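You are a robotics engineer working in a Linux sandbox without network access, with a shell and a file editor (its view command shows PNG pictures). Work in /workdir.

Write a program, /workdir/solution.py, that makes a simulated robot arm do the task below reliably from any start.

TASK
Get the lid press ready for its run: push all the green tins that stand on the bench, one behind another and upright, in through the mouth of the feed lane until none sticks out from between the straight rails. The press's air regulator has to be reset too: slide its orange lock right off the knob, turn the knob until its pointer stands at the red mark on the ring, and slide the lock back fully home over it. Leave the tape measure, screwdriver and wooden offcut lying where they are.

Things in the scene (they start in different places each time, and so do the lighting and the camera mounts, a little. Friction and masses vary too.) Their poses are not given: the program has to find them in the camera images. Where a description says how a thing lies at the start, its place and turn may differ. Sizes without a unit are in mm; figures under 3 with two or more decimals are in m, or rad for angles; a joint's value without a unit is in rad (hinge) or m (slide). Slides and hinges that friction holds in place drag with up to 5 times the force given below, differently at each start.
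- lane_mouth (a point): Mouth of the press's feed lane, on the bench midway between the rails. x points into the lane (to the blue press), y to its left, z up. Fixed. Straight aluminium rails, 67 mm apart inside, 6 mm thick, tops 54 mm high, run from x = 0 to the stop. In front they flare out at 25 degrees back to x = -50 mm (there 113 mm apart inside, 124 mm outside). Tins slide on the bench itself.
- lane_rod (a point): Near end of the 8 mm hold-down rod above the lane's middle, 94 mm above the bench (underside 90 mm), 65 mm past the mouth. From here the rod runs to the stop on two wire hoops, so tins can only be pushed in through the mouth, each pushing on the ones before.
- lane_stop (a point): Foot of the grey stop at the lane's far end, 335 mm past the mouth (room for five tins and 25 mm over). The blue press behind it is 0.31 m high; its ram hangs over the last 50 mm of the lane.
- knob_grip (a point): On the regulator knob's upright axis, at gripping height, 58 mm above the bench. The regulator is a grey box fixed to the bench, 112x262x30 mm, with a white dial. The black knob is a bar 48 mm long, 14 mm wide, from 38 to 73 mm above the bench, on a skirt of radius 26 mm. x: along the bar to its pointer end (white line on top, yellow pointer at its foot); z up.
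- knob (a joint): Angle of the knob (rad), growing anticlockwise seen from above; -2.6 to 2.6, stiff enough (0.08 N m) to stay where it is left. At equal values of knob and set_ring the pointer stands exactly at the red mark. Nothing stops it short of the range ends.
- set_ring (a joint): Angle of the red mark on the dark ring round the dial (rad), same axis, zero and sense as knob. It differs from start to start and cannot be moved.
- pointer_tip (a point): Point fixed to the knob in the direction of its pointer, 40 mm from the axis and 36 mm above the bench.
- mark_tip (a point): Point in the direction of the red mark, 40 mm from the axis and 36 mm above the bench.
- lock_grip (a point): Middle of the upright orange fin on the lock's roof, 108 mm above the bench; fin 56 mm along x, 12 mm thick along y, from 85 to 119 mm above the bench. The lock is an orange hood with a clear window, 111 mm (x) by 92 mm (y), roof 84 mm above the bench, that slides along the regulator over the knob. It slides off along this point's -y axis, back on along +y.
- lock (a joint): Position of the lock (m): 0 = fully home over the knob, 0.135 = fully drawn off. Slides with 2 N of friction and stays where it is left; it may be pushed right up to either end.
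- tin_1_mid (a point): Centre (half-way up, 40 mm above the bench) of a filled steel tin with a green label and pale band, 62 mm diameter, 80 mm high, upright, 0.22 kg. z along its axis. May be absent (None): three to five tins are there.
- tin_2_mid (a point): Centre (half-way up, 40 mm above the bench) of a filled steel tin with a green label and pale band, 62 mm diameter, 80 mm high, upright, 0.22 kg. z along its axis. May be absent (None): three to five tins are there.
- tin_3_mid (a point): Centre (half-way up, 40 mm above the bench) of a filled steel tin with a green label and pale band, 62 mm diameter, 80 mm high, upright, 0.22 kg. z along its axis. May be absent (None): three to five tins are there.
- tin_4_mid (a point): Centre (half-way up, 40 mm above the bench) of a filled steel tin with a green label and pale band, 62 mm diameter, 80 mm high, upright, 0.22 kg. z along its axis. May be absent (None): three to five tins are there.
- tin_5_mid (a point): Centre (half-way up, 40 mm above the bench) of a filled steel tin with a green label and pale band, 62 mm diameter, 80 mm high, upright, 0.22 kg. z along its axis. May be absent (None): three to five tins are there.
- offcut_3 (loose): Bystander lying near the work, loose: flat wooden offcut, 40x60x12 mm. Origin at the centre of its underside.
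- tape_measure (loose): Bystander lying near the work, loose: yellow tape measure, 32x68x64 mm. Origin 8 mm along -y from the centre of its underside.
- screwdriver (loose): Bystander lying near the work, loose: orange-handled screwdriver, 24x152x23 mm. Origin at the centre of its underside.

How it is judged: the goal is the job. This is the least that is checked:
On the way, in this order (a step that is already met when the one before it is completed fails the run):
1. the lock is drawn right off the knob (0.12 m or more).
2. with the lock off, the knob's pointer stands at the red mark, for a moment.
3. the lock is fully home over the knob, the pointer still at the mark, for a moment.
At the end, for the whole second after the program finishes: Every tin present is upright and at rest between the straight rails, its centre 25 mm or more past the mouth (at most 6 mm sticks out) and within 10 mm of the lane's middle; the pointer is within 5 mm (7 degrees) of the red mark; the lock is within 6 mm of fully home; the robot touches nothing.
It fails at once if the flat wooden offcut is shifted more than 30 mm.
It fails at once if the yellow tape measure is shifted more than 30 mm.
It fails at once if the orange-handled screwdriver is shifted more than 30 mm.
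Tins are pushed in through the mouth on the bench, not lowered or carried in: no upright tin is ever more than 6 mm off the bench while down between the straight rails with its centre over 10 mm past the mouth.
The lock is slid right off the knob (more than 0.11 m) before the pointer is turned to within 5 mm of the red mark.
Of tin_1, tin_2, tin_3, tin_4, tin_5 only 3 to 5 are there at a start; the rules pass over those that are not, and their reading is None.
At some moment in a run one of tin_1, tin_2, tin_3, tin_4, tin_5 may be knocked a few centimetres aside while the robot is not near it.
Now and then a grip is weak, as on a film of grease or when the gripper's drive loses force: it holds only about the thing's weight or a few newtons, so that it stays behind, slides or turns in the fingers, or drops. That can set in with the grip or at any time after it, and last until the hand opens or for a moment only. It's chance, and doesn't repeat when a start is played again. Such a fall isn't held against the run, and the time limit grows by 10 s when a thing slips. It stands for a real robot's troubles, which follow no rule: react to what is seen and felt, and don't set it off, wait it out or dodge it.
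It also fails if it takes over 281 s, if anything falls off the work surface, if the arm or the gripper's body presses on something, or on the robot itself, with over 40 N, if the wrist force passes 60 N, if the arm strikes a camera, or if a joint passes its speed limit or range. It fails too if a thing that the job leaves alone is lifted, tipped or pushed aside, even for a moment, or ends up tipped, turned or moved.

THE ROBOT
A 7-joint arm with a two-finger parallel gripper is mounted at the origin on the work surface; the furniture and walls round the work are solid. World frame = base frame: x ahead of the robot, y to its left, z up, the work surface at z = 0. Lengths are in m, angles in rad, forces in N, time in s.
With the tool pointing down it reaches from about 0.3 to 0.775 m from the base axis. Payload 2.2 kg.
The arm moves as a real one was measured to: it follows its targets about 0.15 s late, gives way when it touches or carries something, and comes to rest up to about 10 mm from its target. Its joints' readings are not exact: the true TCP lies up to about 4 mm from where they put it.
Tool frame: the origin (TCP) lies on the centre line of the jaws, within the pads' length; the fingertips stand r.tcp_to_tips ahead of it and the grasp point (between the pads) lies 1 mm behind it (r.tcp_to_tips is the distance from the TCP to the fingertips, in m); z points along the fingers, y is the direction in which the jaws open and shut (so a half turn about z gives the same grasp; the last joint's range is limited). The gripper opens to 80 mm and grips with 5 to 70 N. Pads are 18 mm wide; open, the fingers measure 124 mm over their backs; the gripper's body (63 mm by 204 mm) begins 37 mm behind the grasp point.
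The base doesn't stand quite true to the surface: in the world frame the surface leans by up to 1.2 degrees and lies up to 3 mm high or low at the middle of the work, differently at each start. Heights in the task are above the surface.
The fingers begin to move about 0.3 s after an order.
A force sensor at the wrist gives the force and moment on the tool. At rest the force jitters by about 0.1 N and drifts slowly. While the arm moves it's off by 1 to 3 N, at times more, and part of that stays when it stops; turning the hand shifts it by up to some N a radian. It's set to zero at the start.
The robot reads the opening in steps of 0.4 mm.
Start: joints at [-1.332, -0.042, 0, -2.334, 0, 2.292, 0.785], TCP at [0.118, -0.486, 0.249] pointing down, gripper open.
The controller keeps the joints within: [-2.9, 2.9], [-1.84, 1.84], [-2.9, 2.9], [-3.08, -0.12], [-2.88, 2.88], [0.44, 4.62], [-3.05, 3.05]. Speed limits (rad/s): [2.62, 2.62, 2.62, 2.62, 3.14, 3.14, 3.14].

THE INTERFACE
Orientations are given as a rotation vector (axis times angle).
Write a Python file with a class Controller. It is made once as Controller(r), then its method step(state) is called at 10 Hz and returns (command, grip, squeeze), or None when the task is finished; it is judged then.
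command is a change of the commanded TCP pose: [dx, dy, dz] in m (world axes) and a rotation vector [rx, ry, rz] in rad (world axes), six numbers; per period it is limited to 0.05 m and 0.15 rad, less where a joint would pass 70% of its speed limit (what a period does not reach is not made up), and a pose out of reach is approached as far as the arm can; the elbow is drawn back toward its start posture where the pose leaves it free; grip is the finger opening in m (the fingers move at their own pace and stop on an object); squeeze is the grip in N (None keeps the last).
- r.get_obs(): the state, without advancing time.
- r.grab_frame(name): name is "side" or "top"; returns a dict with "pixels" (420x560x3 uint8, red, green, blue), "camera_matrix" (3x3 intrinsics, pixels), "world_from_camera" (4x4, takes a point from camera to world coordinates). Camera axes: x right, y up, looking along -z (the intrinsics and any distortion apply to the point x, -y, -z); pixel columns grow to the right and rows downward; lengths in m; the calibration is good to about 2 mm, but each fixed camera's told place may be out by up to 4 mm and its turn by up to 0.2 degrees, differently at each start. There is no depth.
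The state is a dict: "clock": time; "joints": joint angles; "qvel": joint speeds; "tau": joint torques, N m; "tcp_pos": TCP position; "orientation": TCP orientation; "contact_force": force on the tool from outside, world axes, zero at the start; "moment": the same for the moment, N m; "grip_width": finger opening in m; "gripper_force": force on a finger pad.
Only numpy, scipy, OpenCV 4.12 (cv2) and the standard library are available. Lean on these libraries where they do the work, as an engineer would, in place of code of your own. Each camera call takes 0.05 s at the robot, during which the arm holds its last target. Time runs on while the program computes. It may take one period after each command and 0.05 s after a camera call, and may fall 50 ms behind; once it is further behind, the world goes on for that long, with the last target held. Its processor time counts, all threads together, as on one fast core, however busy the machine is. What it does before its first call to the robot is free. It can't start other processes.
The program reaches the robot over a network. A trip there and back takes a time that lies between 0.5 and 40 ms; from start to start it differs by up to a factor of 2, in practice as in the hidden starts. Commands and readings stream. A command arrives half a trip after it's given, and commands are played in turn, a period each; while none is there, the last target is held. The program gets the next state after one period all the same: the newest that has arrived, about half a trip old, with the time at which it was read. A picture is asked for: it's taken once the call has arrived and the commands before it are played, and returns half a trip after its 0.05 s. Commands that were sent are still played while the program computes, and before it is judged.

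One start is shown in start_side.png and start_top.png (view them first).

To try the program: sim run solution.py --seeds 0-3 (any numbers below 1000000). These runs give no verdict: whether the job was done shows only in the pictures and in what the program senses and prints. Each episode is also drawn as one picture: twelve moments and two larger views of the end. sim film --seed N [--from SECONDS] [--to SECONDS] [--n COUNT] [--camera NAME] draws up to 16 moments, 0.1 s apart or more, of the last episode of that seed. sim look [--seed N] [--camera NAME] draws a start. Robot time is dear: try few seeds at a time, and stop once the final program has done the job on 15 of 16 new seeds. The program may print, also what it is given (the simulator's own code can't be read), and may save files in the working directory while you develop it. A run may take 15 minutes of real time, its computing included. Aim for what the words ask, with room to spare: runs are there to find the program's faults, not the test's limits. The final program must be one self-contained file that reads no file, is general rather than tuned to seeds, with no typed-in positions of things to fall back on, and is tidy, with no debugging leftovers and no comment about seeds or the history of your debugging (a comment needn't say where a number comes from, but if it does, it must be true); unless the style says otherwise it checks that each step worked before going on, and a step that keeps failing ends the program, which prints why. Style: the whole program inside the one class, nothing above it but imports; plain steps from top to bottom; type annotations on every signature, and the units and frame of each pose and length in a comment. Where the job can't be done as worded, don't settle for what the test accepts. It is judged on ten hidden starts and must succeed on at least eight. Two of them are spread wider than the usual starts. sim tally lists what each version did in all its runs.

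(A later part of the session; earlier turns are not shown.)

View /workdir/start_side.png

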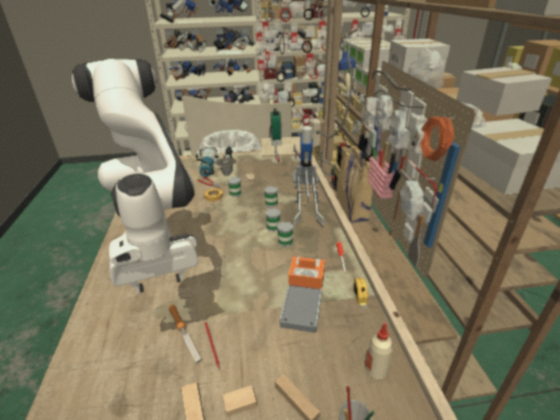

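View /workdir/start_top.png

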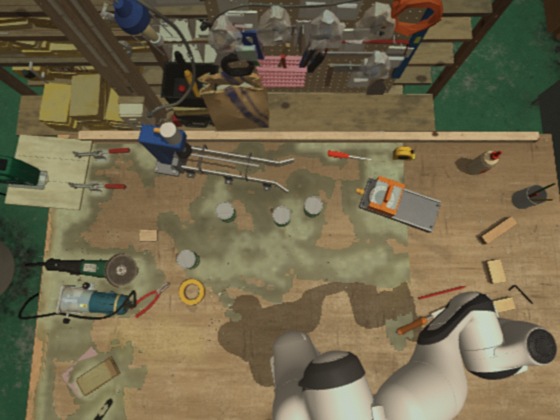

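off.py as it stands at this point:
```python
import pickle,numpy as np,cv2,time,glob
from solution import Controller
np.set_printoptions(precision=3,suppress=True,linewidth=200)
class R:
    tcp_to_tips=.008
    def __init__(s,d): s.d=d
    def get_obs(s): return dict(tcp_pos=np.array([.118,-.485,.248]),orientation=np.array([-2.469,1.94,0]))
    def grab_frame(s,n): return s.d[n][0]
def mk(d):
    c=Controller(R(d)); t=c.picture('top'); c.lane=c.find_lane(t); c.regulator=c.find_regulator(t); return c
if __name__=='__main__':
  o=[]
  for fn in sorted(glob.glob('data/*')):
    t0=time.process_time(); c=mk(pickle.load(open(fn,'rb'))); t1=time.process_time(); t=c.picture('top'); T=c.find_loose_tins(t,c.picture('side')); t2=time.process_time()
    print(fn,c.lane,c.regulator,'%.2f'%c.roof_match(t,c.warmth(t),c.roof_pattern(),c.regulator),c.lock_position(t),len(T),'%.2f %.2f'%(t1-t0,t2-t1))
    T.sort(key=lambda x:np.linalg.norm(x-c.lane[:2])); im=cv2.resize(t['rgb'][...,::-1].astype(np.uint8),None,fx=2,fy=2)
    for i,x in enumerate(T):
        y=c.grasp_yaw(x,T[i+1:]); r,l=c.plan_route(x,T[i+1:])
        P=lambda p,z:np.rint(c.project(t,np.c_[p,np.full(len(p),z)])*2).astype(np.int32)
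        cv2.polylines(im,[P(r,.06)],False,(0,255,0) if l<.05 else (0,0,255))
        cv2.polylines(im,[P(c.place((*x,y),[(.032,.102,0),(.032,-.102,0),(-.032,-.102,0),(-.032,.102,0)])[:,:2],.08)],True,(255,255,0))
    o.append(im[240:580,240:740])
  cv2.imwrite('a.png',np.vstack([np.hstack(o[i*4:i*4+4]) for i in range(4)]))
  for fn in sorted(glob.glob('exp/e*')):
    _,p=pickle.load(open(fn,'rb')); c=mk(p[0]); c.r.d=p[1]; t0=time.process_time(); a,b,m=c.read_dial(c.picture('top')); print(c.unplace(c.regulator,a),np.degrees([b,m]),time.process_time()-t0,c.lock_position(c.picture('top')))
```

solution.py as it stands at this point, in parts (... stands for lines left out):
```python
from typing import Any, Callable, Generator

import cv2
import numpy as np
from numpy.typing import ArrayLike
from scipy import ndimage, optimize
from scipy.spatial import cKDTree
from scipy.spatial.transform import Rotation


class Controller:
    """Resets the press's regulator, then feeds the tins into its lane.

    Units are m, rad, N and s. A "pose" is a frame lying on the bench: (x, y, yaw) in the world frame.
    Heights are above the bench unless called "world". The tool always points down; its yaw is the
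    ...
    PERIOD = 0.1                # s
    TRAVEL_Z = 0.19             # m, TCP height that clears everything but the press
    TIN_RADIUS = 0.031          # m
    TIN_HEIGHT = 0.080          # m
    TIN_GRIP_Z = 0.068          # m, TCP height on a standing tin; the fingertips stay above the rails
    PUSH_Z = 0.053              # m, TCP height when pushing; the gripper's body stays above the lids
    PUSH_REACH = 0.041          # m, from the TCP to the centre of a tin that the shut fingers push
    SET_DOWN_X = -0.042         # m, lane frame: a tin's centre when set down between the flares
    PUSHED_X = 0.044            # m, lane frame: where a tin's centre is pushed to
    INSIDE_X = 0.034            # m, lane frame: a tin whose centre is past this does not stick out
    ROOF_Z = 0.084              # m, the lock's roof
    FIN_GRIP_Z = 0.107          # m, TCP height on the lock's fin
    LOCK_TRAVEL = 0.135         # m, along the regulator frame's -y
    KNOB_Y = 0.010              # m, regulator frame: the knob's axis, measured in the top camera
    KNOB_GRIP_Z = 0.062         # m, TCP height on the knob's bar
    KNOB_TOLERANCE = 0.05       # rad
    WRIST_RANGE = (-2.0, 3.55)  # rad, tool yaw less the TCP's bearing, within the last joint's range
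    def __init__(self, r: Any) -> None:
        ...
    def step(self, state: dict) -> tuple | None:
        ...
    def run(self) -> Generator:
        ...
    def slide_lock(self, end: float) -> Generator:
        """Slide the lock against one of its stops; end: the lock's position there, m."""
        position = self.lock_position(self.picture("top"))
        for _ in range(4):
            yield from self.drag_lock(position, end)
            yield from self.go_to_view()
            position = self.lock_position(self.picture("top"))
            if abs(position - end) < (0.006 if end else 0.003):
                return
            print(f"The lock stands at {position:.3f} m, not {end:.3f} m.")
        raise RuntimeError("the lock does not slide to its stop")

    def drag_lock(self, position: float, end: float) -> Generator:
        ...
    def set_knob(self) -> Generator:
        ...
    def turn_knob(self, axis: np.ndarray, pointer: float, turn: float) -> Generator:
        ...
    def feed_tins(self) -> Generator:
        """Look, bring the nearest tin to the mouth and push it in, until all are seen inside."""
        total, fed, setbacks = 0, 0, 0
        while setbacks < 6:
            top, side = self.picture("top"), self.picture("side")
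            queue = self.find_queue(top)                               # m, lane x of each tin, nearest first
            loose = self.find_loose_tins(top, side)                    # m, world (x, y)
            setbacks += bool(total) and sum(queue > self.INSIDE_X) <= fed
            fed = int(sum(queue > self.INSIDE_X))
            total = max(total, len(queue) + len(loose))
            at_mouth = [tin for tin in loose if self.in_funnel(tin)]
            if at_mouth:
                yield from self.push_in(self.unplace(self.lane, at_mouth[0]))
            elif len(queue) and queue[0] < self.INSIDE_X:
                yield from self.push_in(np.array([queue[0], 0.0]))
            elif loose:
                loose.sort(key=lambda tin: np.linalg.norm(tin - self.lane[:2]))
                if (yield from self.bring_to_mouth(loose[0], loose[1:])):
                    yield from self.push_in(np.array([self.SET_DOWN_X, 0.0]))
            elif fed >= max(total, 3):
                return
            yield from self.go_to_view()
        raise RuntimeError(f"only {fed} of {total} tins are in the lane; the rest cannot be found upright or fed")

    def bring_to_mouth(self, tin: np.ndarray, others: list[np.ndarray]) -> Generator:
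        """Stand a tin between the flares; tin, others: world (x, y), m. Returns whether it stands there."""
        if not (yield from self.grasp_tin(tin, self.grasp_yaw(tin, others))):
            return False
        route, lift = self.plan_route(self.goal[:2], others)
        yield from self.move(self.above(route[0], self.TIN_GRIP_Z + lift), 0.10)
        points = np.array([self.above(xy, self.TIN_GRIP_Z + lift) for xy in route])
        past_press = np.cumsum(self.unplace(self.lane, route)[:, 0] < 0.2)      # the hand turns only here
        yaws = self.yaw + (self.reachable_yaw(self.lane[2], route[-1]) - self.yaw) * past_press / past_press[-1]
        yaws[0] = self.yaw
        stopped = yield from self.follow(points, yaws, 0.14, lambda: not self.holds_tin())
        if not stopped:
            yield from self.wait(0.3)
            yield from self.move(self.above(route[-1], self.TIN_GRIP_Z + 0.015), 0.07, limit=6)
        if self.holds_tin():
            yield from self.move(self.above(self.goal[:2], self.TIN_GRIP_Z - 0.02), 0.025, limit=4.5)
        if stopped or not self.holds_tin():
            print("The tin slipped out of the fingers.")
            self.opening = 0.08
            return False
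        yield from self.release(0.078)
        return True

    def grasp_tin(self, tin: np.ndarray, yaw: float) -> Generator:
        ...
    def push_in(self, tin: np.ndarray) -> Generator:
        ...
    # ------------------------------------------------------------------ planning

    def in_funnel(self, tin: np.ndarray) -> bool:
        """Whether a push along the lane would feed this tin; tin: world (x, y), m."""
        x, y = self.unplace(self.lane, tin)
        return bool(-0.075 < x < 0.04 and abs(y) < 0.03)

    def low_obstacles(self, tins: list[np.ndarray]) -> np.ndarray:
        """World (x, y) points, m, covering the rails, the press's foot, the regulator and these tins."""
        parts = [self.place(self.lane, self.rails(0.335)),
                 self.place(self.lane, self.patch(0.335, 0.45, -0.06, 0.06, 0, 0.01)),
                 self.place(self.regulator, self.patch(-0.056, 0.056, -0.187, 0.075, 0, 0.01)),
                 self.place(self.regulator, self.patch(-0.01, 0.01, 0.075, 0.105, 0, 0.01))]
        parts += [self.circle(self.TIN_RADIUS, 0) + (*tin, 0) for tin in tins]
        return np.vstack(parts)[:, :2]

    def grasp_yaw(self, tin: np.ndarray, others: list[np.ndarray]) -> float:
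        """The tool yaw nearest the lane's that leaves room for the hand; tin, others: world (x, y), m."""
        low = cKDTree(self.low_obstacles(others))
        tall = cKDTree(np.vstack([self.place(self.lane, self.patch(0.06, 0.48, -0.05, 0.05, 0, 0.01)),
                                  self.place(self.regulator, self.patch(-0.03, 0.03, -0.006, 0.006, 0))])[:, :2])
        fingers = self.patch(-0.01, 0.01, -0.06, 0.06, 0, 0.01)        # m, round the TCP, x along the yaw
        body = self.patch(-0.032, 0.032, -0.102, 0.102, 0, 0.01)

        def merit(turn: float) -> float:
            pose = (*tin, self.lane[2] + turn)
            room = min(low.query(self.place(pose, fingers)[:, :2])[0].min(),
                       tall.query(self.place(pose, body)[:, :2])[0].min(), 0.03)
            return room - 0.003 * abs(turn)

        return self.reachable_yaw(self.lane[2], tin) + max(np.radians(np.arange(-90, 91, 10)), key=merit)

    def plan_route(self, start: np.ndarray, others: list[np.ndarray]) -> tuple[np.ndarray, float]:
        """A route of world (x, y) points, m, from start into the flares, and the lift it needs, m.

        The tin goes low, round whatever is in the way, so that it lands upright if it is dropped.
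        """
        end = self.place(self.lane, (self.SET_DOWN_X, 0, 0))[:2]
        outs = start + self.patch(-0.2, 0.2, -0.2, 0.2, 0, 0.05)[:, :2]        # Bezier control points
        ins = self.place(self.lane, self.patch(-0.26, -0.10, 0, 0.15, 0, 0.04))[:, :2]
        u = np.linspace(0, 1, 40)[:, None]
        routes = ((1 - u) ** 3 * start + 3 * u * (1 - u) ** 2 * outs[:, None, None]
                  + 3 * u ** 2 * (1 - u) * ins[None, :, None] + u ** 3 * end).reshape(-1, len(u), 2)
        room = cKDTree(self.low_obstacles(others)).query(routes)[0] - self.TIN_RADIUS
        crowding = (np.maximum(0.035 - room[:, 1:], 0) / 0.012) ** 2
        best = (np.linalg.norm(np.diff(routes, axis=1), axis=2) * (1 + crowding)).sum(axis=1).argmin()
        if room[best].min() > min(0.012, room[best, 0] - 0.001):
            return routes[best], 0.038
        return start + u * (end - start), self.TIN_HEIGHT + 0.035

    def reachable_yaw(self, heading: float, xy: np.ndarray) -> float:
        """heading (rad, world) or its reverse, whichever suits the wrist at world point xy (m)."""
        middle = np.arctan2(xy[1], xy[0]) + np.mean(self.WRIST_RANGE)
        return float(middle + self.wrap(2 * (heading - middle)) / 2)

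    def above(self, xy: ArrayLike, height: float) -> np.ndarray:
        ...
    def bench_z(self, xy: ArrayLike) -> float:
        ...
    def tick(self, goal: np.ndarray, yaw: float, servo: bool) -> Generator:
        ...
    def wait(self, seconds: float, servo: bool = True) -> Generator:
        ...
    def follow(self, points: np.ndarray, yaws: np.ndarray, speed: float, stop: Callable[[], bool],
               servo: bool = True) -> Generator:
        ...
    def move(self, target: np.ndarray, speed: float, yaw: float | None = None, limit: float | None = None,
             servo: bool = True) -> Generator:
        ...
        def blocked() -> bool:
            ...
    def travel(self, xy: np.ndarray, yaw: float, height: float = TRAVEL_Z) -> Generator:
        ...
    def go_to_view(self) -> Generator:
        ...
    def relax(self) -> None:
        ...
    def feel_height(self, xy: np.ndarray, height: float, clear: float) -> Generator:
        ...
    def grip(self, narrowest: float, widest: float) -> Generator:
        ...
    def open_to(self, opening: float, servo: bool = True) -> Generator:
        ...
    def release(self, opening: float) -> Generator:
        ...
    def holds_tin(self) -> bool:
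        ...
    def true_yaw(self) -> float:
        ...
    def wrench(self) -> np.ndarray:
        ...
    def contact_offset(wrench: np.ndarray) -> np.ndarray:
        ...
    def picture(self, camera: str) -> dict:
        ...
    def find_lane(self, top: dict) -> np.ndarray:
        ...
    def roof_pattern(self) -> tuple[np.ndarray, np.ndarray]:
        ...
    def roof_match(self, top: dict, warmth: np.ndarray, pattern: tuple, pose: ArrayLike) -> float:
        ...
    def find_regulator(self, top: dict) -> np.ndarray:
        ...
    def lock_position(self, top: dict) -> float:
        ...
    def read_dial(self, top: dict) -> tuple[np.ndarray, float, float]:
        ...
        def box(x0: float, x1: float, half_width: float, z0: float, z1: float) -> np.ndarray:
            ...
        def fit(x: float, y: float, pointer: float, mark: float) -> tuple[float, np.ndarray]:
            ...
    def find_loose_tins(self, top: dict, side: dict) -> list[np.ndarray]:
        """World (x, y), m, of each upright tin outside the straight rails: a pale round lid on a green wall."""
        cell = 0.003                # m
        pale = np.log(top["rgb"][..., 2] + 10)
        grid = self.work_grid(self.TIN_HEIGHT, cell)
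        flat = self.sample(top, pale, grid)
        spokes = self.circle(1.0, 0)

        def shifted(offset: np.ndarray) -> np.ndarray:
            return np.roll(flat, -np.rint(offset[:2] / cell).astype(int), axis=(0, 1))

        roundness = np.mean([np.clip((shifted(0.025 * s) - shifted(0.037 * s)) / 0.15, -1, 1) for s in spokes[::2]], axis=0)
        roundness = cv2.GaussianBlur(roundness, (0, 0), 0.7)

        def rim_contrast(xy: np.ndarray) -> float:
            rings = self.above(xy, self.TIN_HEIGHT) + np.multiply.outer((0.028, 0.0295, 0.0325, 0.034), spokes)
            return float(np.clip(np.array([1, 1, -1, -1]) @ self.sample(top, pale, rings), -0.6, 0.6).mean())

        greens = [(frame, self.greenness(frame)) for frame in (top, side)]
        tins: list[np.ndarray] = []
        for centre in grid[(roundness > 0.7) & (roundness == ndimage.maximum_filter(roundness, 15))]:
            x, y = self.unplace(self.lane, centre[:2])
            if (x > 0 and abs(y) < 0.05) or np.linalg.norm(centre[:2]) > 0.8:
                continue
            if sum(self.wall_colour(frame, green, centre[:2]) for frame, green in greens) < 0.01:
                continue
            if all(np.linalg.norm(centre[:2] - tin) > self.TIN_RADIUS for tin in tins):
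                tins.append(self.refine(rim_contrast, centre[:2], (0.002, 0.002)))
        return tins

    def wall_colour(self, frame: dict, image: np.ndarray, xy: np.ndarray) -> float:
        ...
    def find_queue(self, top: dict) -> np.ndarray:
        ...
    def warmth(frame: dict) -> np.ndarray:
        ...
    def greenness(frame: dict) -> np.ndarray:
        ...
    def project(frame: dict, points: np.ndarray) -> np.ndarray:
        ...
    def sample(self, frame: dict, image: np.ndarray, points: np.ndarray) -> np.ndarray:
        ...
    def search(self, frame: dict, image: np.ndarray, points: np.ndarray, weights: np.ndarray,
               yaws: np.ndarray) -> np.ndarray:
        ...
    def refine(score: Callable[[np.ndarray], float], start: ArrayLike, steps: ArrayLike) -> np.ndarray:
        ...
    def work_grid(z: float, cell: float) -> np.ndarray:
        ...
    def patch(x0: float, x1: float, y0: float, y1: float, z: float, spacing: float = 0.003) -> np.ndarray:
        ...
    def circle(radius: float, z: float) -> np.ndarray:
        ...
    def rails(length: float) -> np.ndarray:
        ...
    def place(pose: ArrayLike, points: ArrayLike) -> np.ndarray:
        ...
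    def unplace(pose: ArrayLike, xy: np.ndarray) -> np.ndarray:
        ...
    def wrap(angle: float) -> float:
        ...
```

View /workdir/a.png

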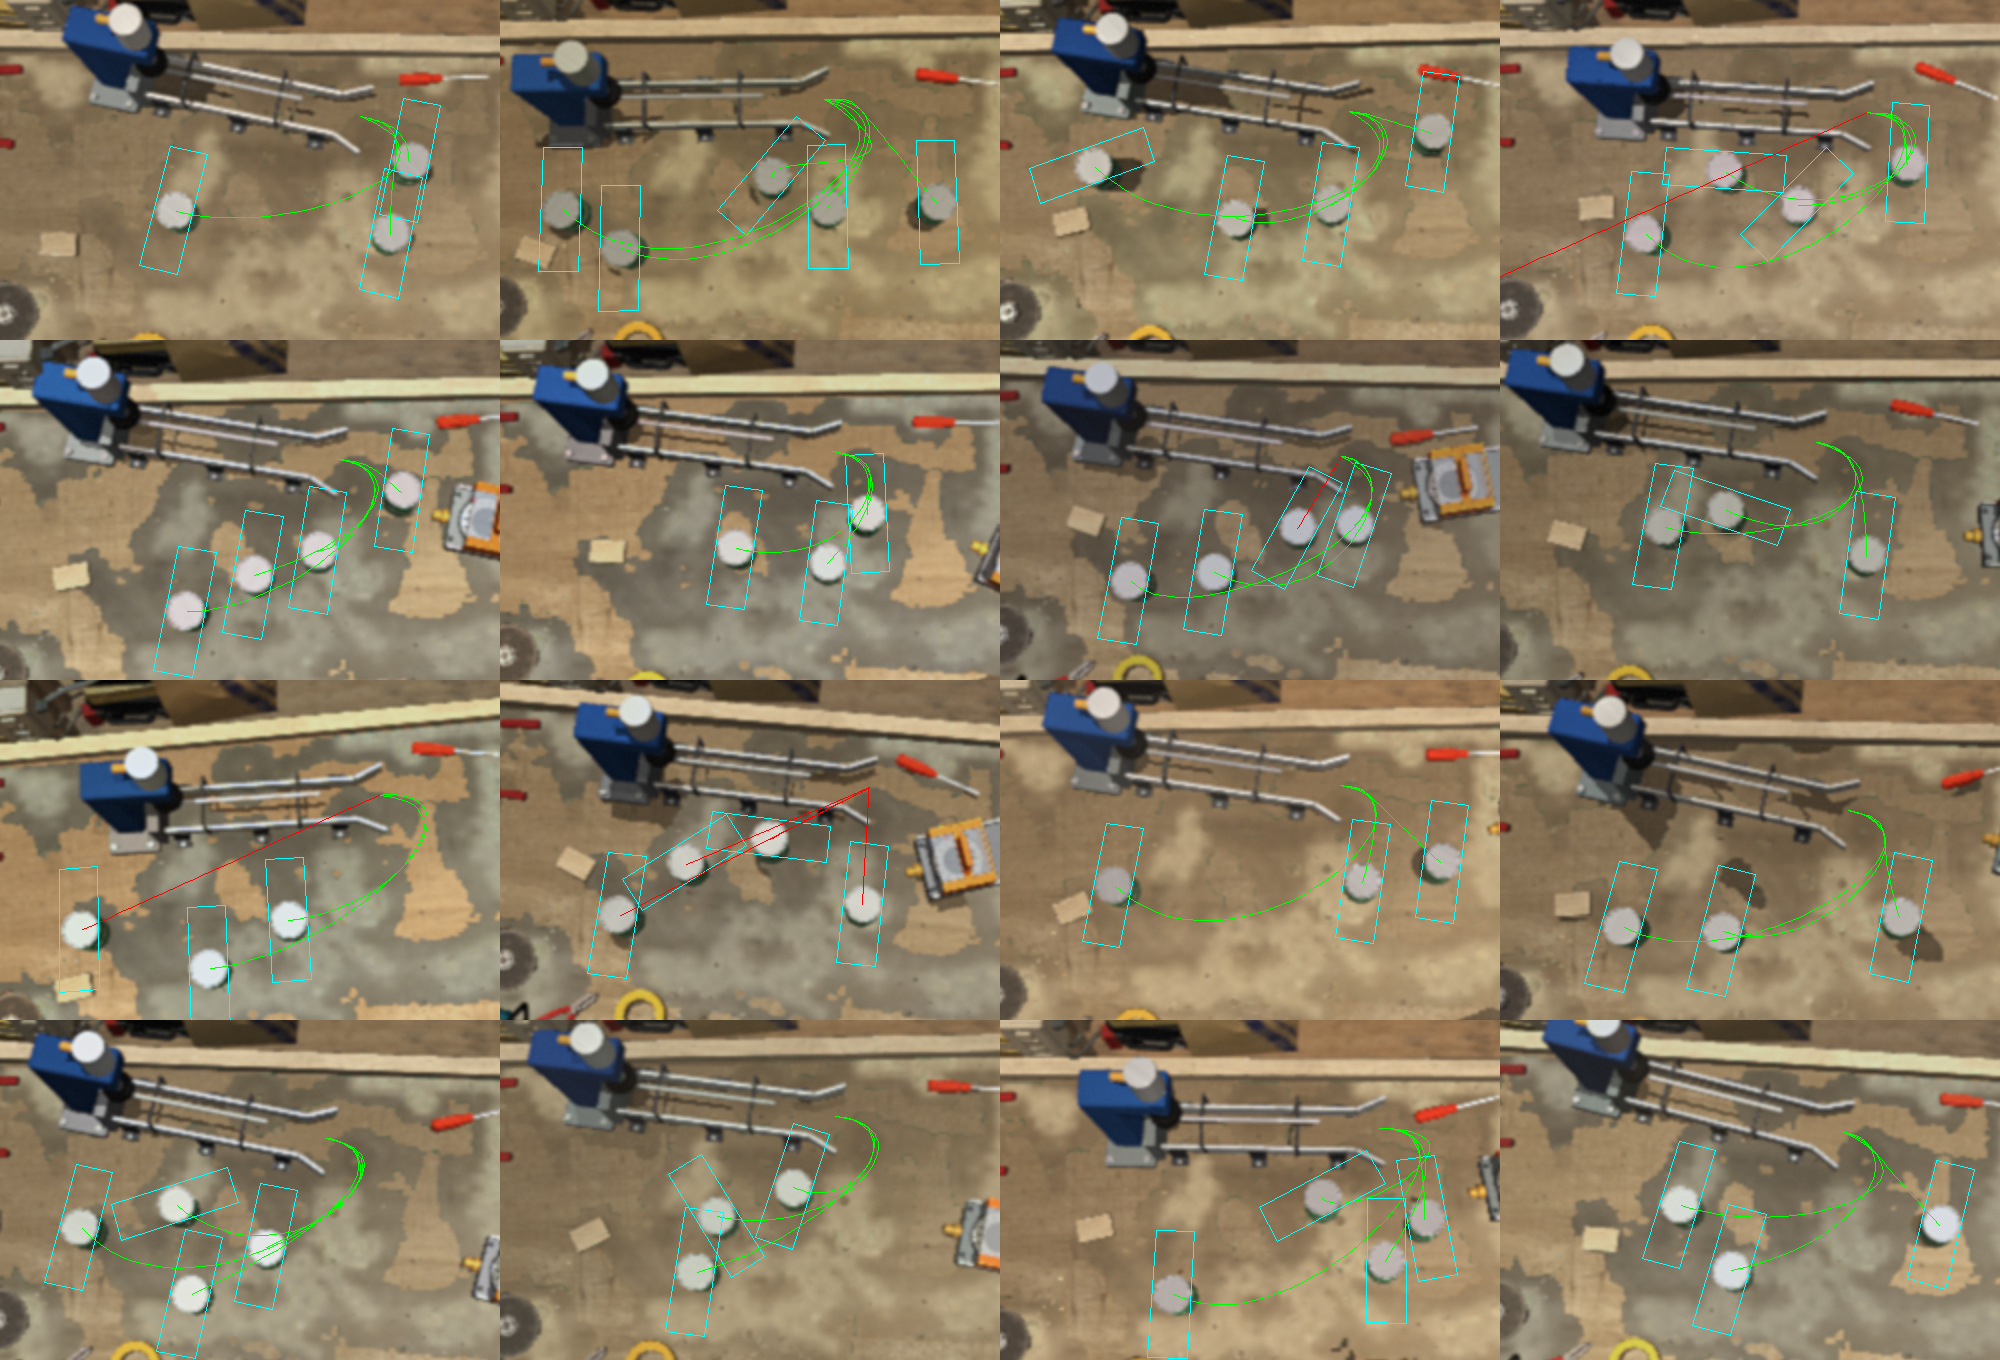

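```bash
cd /workdir; python3 - <<'E'
s=open('solution.py').read()
def sub(a,b,new):
    global s
    i=s.index(a); j=s.index(b,i); s=s[:i]+new+s[j:]
s=s.replace("from scipy import ndimage, optimize\n","from scipy import ndimage, optimize\nfrom scipy.sparse.csgraph import dijkstra\n")
sub("    def low_obstacles","    def grasp_yaw",'''    def obstacles(self, tins: list[np.ndarray]) -> np.ndarray:
        """World (x, y) and height, m, of points on top of the fixtures and of these tins (world x, y)."""
        lane = [self.rails(0.335),
                self.patch(0.065, 0.28, -0.045, 0.045, 0.105, 0.01),       # rod and hoops
                self.patch(0.28, 0.48, -0.05, 0.05, 0.31, 0.01)]           # press
        regulator = [self.patch(-0.056, 0.056, -0.187, 0.075, 0.036, 0.01),
                     self.patch(-0.01, 0.01, 0.075, 0.105, 0.03, 0.01),    # air inlet
                     self.patch(-0.056, 0.056, -0.046, 0.046, self.ROOF_Z, 0.01),
                     self.patch(-0.028, 0.028, -0.006, 0.006, 0.119, 0.01)]
        return np.vstack([self.place(self.lane, np.vstack(lane)), self.place(self.regulator, np.vstack(regulator)),
                          *(self.circle(self.TIN_RADIUS, self.TIN_HEIGHT) + (*tin, 0) for tin in tins)])

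''')
sub("        low = cKDTree(self.low","        fingers =",'''        things = self.obstacles(others)
        low, tall = (cKDTree(things[things[:, 2] > z, :2]) for z in (0.05, 0.09))
''')
sub("    def plan_route","    def reachable_yaw",'''    def plan_route(self, start: np.ndarray, others: list[np.ndarray]) -> np.ndarray:
        """The way from start (world x, y) into the flares: rows of world (x, y) and the tin's lift, m.

        The tin goes low, so that it lands upright if it is dropped: round things where there is room,
        over them where there is none.
        """
        end = self.place(self.lane, (self.SET_DOWN_X, 0, 0))[:2]
        things = self.obstacles(others)
        (x0, y0), (x1, y1) = np.minimum(start, end) - 0.12, np.maximum(start, end) + 0.12
        nodes = np.vstack([start, end, self.patch(x0, x1, y0, y1, 0, 0.008)[:, :2]])
        room = cKDTree(things[:, :2]).query(nodes)[0] - self.TIN_RADIUS
        toll = 1 + (np.maximum(0.035 - room, 0) / 0.01) ** 2
        tree = cKDTree(nodes)
        graph = tree.sparse_distance_matrix(tree, 0.019, output_type="coo_matrix")
        graph.data *= toll[graph.row] + toll[graph.col]
        onward = dijkstra(graph, indices=1, return_predecessors=True)[1]
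        way = [0]
        while way[-1] != 1:
            way.append(onward[way[-1]])
        along = np.linspace(0, len(way) - 1, 4 * len(way))
        route = np.column_stack([np.interp(along, range(len(way)), column) for column in nodes[way].T])
        route = ndimage.gaussian_filter1d(np.pad(route, ((8, 8), (0, 0)), "edge"), 3, axis=0, mode="nearest")
        under = cdist(route, things[:, :2]) < self.TIN_RADIUS + 0.011
        needed = np.maximum((under * things[:, 2]).max(axis=1) + 0.018, 0.038)
        return np.column_stack([route, (needed - 1.2 * cdist(route, route)).max(axis=1)])

''')
s=s.replace("from scipy.spatial import cKDTree\n","from scipy.spatial import cKDTree\nfrom scipy.spatial.distance import cdist\n")
sub("        route, lift = self.plan_route","        yaws = self.yaw + (self.reach",'''        route = self.plan_route(self.goal[:2], others)
        points = np.array([self.above((x, y), self.TIN_GRIP_Z + lift) for x, y, lift in route])
        yield from self.move(points[0], 0.10)
        past_press = np.cumsum(self.unplace(self.lane, route[:, :2])[:, 0] < 0.2)   # the hand turns only here
''')
s=s.replace("yaws, 0.14, lambda","yaws, 0.13, lambda").replace("(roundness > 0.7)","(roundness > 0.8)")
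open('solution.py','w').write(s)
s=open('off.py').read()
s=s.replace("r,l=c.plan_route(x,T[i+1:])","t3=time.process_time(); r=c.plan_route(x,T[i+1:]); l=r[:,2].max(); r=r[:,:2]; print(round(l,3),round(time.process_time()-t3,2),end='; ')")
open('off.py','w').write(s)
E
cat > devtail.py <<'E'

import pickle, os, time
_Base = Controller
class Controller(_Base):
    def __init__(s, r):
        s.log=[]; s.pics=[]
        super().__init__(r)
    def picture(s,n):
        f=super().picture(n); g=dict(f); g['rgb']=f['rgb'].astype(np.uint8); s.pics.append((s.state['clock'],n,g,list(s.touches))); return f
    def read_dial(s,t):
        o=super().read_dial(t); print('%.0f dial'%s.state['clock'],(s.unplace(s.regulator,o[0])*1e3).round(1),np.degrees(o[1:]).round(1)); return o
    def lock_position(s,t):
        o=super().lock_position(t); print('%.0f lock %.3f'%(s.state['clock'],o),end='; '); return o
    def find_queue(s,t):
        o=super().find_queue(t); print('%.0f queue'%s.state['clock'],(o*1e3).round(),end=' '); return o
    def find_loose_tins(s,t,u):
        o=super().find_loose_tins(t,u); print('loose',[(s.unplace(s.lane,x)*1e3).round().astype(int).tolist() for x in o]); return o
    def step(s,st):
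        o=super().step(st)
        g=s.steps; names=[]
        while g is not None and hasattr(g,'gi_frame') and g.gi_frame: names.append((g.gi_code.co_name,g.gi_frame.f_lineno)); g=g.gi_yieldfrom
        names=[n for n in names if n[0] not in('tick','follow','wait','move')]
        s.log.append(('%s:%d'%names[-1] if names else '',s.goal,s.yaw,st))
        if o is None or st['clock']>275:
            if not hasattr(s,'saved'):
                s.saved=1
                fn='runs/r_%.3f_%.3f.pkl'%(s.lane[0],s.regulator[0]); print(fn,'touch',[round(t[2]*1e3,1) for t in s.touches])
                pickle.dump((s.log,s.pics,s.lane,s.regulator),open(fn,'wb'))
        return o
E
mkdir -p runs; sed -i 's/^log,_=/log,*_=/; s/%7s/%20s/' lg.py
OMP_NUM_THREADS=1 python3 off.py; cat solution.py devtail.py > dev.py; sim run dev.py --seeds 1-1
```

View /workdir/a.png

```text
data/c00.pkl [0.639 0.046 1.358] [ 0.549 -0.36   0.06 ] 0.81 -8.673617379884035e-18 3 1.07 0.06
0.038 0.01; 0.038 0.01; 0.038 0.02; data/c01.pkl [0.627 0.087 1.565] [ 0.491 -0.367  6.141] 0.80 -8.673617379884035e-18 5 1.11 0.04
0.038 0.01; 0.038 0.01; 0.038 0.01; 0.038 0.01; 0.038 0.01; data/c02.pkl [0.63  0.049 1.376] [ 0.575 -0.357  5.894] 0.74 -8.673617379884035e-18 4 0.83 0.04
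0.038 0.01; 0.038 0.01; 0.038 0.01; 0.038 0.01; data/c03.pkl [0.62  0.024 1.489] [ 0.403 -0.36   5.774] 0.79 -8.673617379884035e-18 4 0.86 0.04
0.038 0.01; 0.038 0.01; 0.038 0.01; 0.038 0.02; data/c04.pkl [0.639 0.061 1.376] [ 0.515 -0.243  6.051] 0.81 -8.673617379884035e-18 4 0.85 0.04
0.038 0.01; 0.038 0.01; 0.038 0.01; 0.038 0.02; data/c05.pkl [0.638 0.077 1.417] [ 0.428 -0.288  5.827] 0.81 -8.673617379884035e-18 3 0.85 0.04
0.038 0.01; 0.038 0.01; 0.038 0.01; data/c06.pkl [0.616 0.06  1.445] [ 0.573 -0.188  0.181] 0.82 -8.673617379884035e-18 4 1.09 0.05
0.098 0.01; 0.038 0.01; 0.038 0.02; 0.038 0.02; data/c07.pkl [0.638 0.085 1.408] [ 0.475 -0.313  0.041] 0.83 -8.673617379884035e-18 3 1.18 0.04
0.038 0.01; 0.038 0.01; 0.038 0.02; data/c08.pkl [ 0.619 -0.017  1.534] [ 0.478 -0.369  6.181] 0.76 -8.673617379884035e-18 3 1.14 0.04
0.038 0.01; 0.038 0.03; 0.038 0.02; data/c09.pkl [0.647 0.045 1.532] [ 0.536 -0.163  0.311] 0.80 -8.673617379884035e-18 4 1.17 0.05
0.072 0.01; 0.072 0.01; 0.072 0.02; 0.072 0.02; data/c10.pkl [0.644 0.044 1.391] [ 0.569 -0.36   0.108] 0.81 -8.673617379884035e-18 3 1.16 0.05
0.038 0.01; 0.038 0.01; 0.038 0.02; data/c11.pkl [0.616 0.059 1.369] [ 0.549 -0.319  6.04 ] 0.78 -8.673617379884035e-18 3 0.91 0.04
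0.038 0.01; 0.038 0.01; 0.038 0.02; data/c12.pkl [0.626 0.09  1.399] [ 0.387 -0.299  6.037] 0.83 -8.673617379884035e-18 4 0.80 0.03
0.038 0.01; 0.038 0.01; 0.038 0.02; 0.038 0.02; data/c13.pkl [0.644 0.081 1.416] [ 0.423 -0.244  6.068] 0.85 -8.673617379884035e-18 3 1.15 0.05
0.038 0.01; 0.038 0.01; 0.038 0.02; data/c14.pkl [0.648 0.007 1.554] [ 0.56  -0.289  0.185] 0.81 -8.673617379884035e-18 4 1.15 0.05
0.038 0.01; 0.038 0.01; 0.038 0.01; 0.038 0.03; data/c15.pkl [0.635 0.081 1.367] [ 0.501 -0.389  6.071] 0.77 -8.673617379884035e-18 3 1.18 0.06
0.038 0.02; 0.038 0.01; 0.038 0.02; [-0.     0.009] [-117.028   29.545] 0.12355857800000081 0.12899999999999986
[0.001 0.009] [-71.756  32.596] 0.13219023199999924 0.12899999999999986
seed 1: ran (44.03 s, 0.74 s of it while the program computed)
  peaks (forces smoothed over 0.04 s; joint_speed as a share of its limit): {'wrist_N': 21.69, 'joint_speed': 0.25}
  printed:
    0 lock -0.000; 15 lock 0.129; The lock stands at 0.129 m, not 0.135 m.
    24 lock 0.129; The lock stands at 0.129 m, not 0.135 m.
    33 lock 0.129; The lock stands at 0.129 m, not 0.135 m.
    43 lock 0.129; The lock stands at 0.129 m, not 0.135 m.
    Stopped at 43 s: the lock does not slide to its stop
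    runs/r_0.627_0.491.pkl touch [np.float64(2.0)]
seed 1 drawn, picture: /workdir/pics/film_19_1.png
1 run
```

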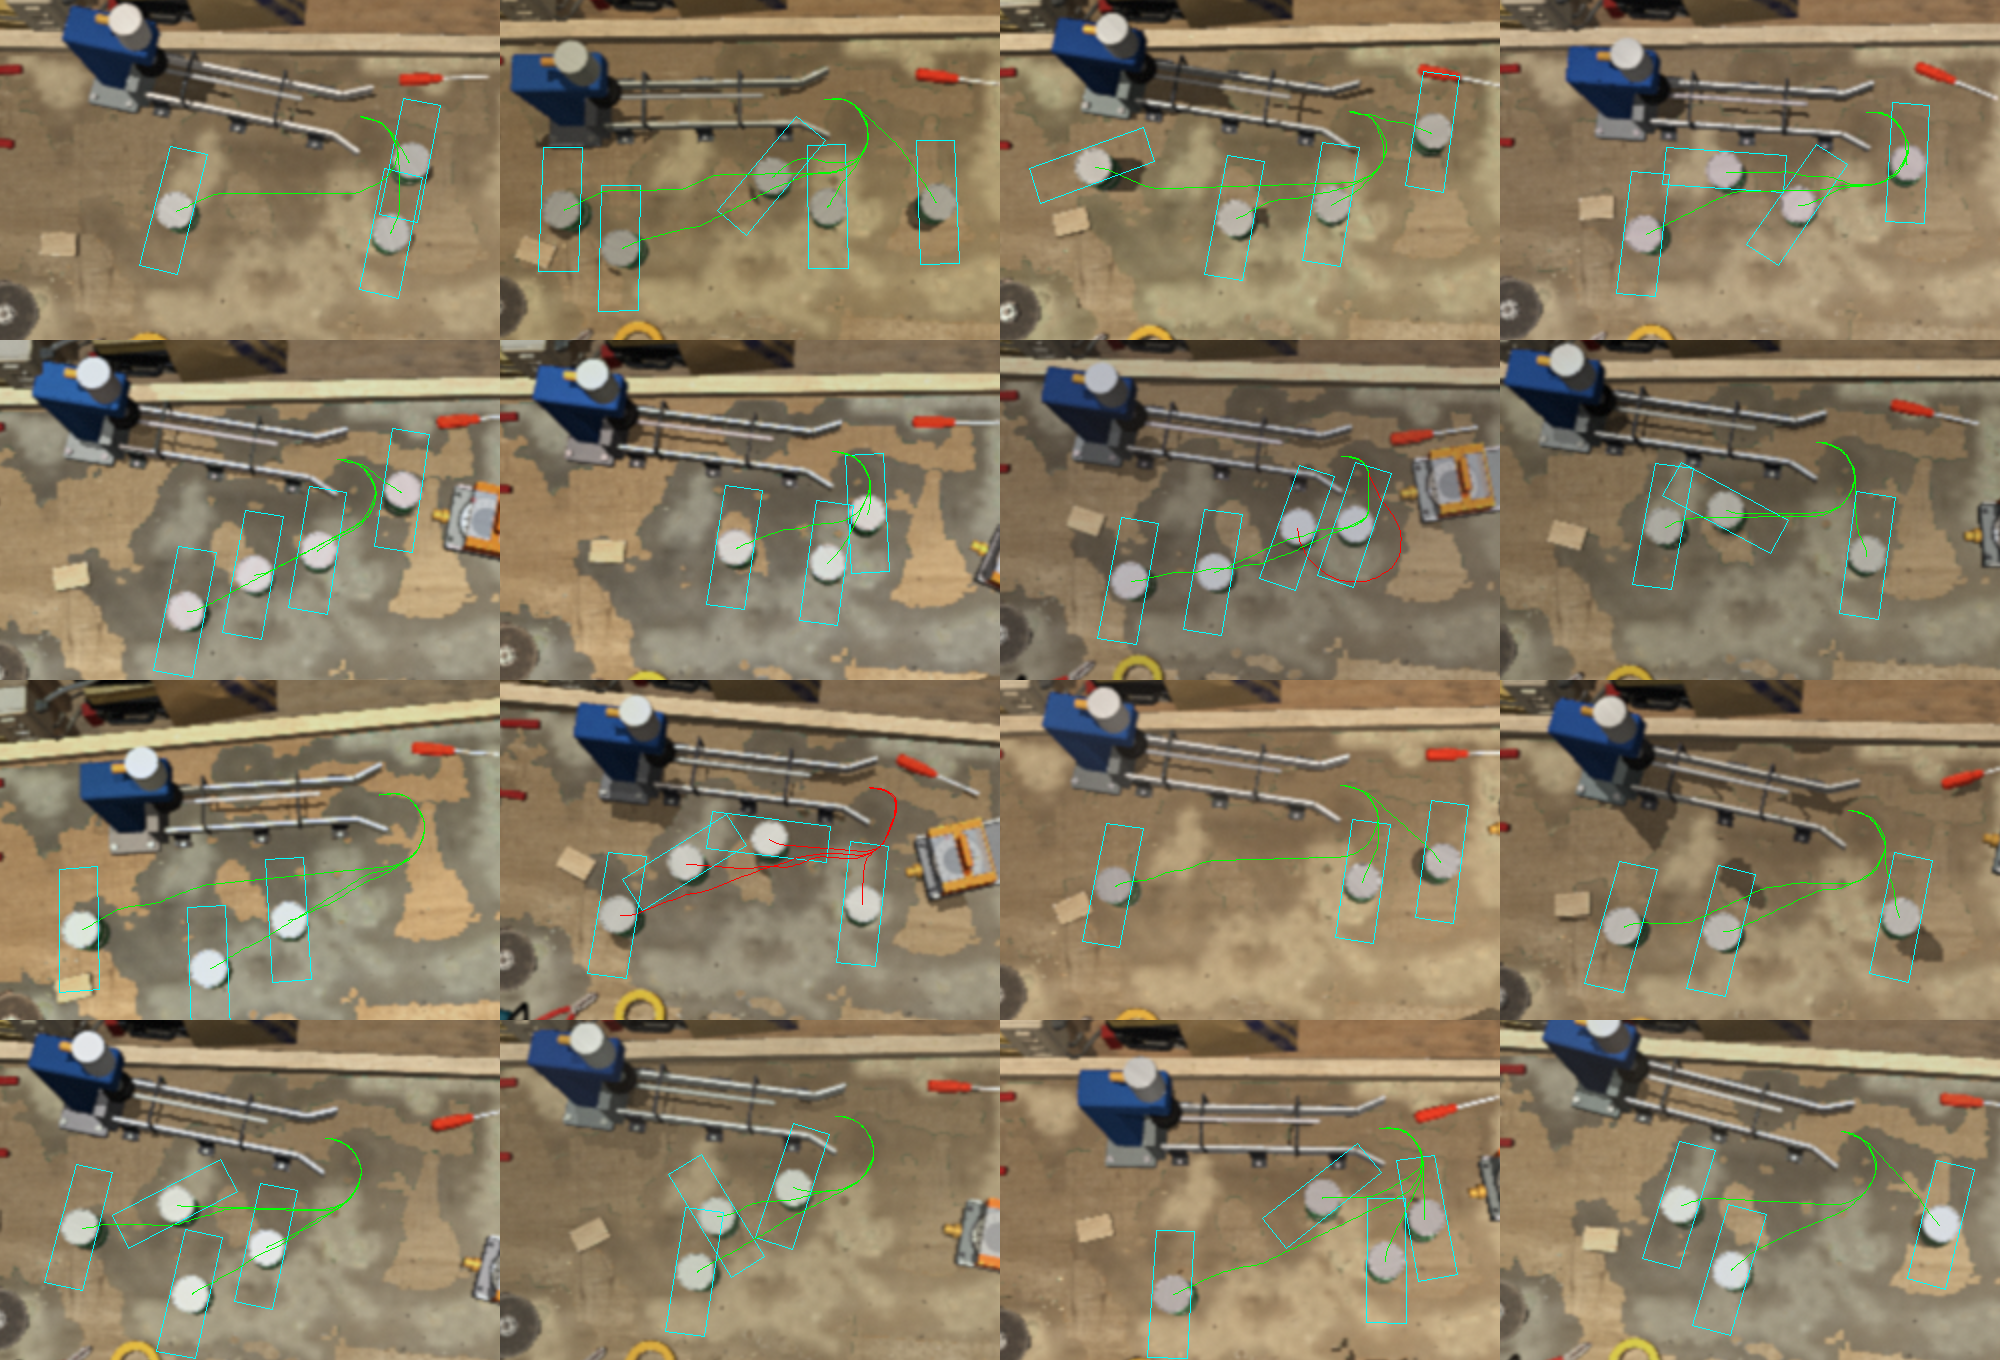

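```bash
cd /workdir; python3 - <<'E'
s=open('solution.py').read()
s=s.replace("if abs(position - end) < (0.006 if end else 0.003):","if position > 0.124 if end else position < 0.002:")
s=s.replace("""                loose.sort(key=lambda tin: np.linalg.norm(tin - self.lane[:2]))
""","""                gate = self.place(self.lane, (-0.10, 0, 0))[:2]        # m, world: every tin passes here
                loose.sort(key=lambda tin: np.linalg.norm(tin - gate))
""")
open('solution.py','w').write(s)
E
cat solution.py devtail.py > dev.py; sim run dev.py --seeds 1-1
```

```text
seed 1: stopped at 82.86 s: the program stopped with an error, or used up its computing time (82.86 s, 0.98 s of it while the program computed)
  peaks (forces smoothed over 0.04 s; joint_speed as a share of its limit): {'wrist_N': 20.34, 'joint_speed': 0.5}
  printed:
    Traceback (most recent call last):
      File "/workdir/dev.py", line 727, in step
        o=super().step(st)
      File "/workdir/dev.py", line 64, in step
        return next(self.steps, None)
      File "/workdir/dev.py", line 78, in run
        yield from self.feed_tins()
      File "/workdir/dev.py", line 165, in feed_tins
        if (yield from self.bring_to_mouth(loose[0], loose[1:])):
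            ^^^^^^^^^^^^^^^^^^^^^^^^^^^^^^^^^^^^^^^^^^^^^^^^^^^
      File "/workdir/dev.py", line 185, in bring_to_mouth
        yield from self.move(self.above(route[-1], self.TIN_GRIP_Z + 0.015), 0.07, limit=6)
                             ~~~~~~~~~~^^^^^^^^^^^^^^^^^^^^^^^^^^^^^^^^^^^^
      File "/workdir/dev.py", line 314, in above
        return np.array([xy[0], xy[1], self.bench_z(xy) + height])
                                       ~~~~~~~~~~~~^^^^
      File "/workdir/dev.py", line 324, in bench_z
        return float(centre[2] + slope @ (np.asarray(xy) - centre[:2]))
                                          ~~~~~~~~~~~~~~~^~~~~~~~~~~~
    ValueError: operands could not be broadcast together with shapes (3,) (2,) 
    0 lock -0.000; 15 lock 0.129; 15 dial [-0.1  9.5] [-117.2   28.7]
    29 dial [-0.   9.1] [25.9 29.8]
    The pointer is -3.9 degrees from the mark.
    40 dial [-0.4  9.1] [27.8 30.4]
    40 lock 0.129; 53 lock -0.007; 53 queue [] loose [[295, 248], [12, 222], [-225, 179], [393, 183], [47, 133]]
    A finger came down on the lid.
    The tin slipped out of the fingers.
    68 queue [] loose [[295, 248], [12, 222], [-225, 179], [393, 183], [44, 122]]
    A finger came down on the lid.
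seed 1 drawn, picture: /workdir/pics/film_20_1.png
1 run
```

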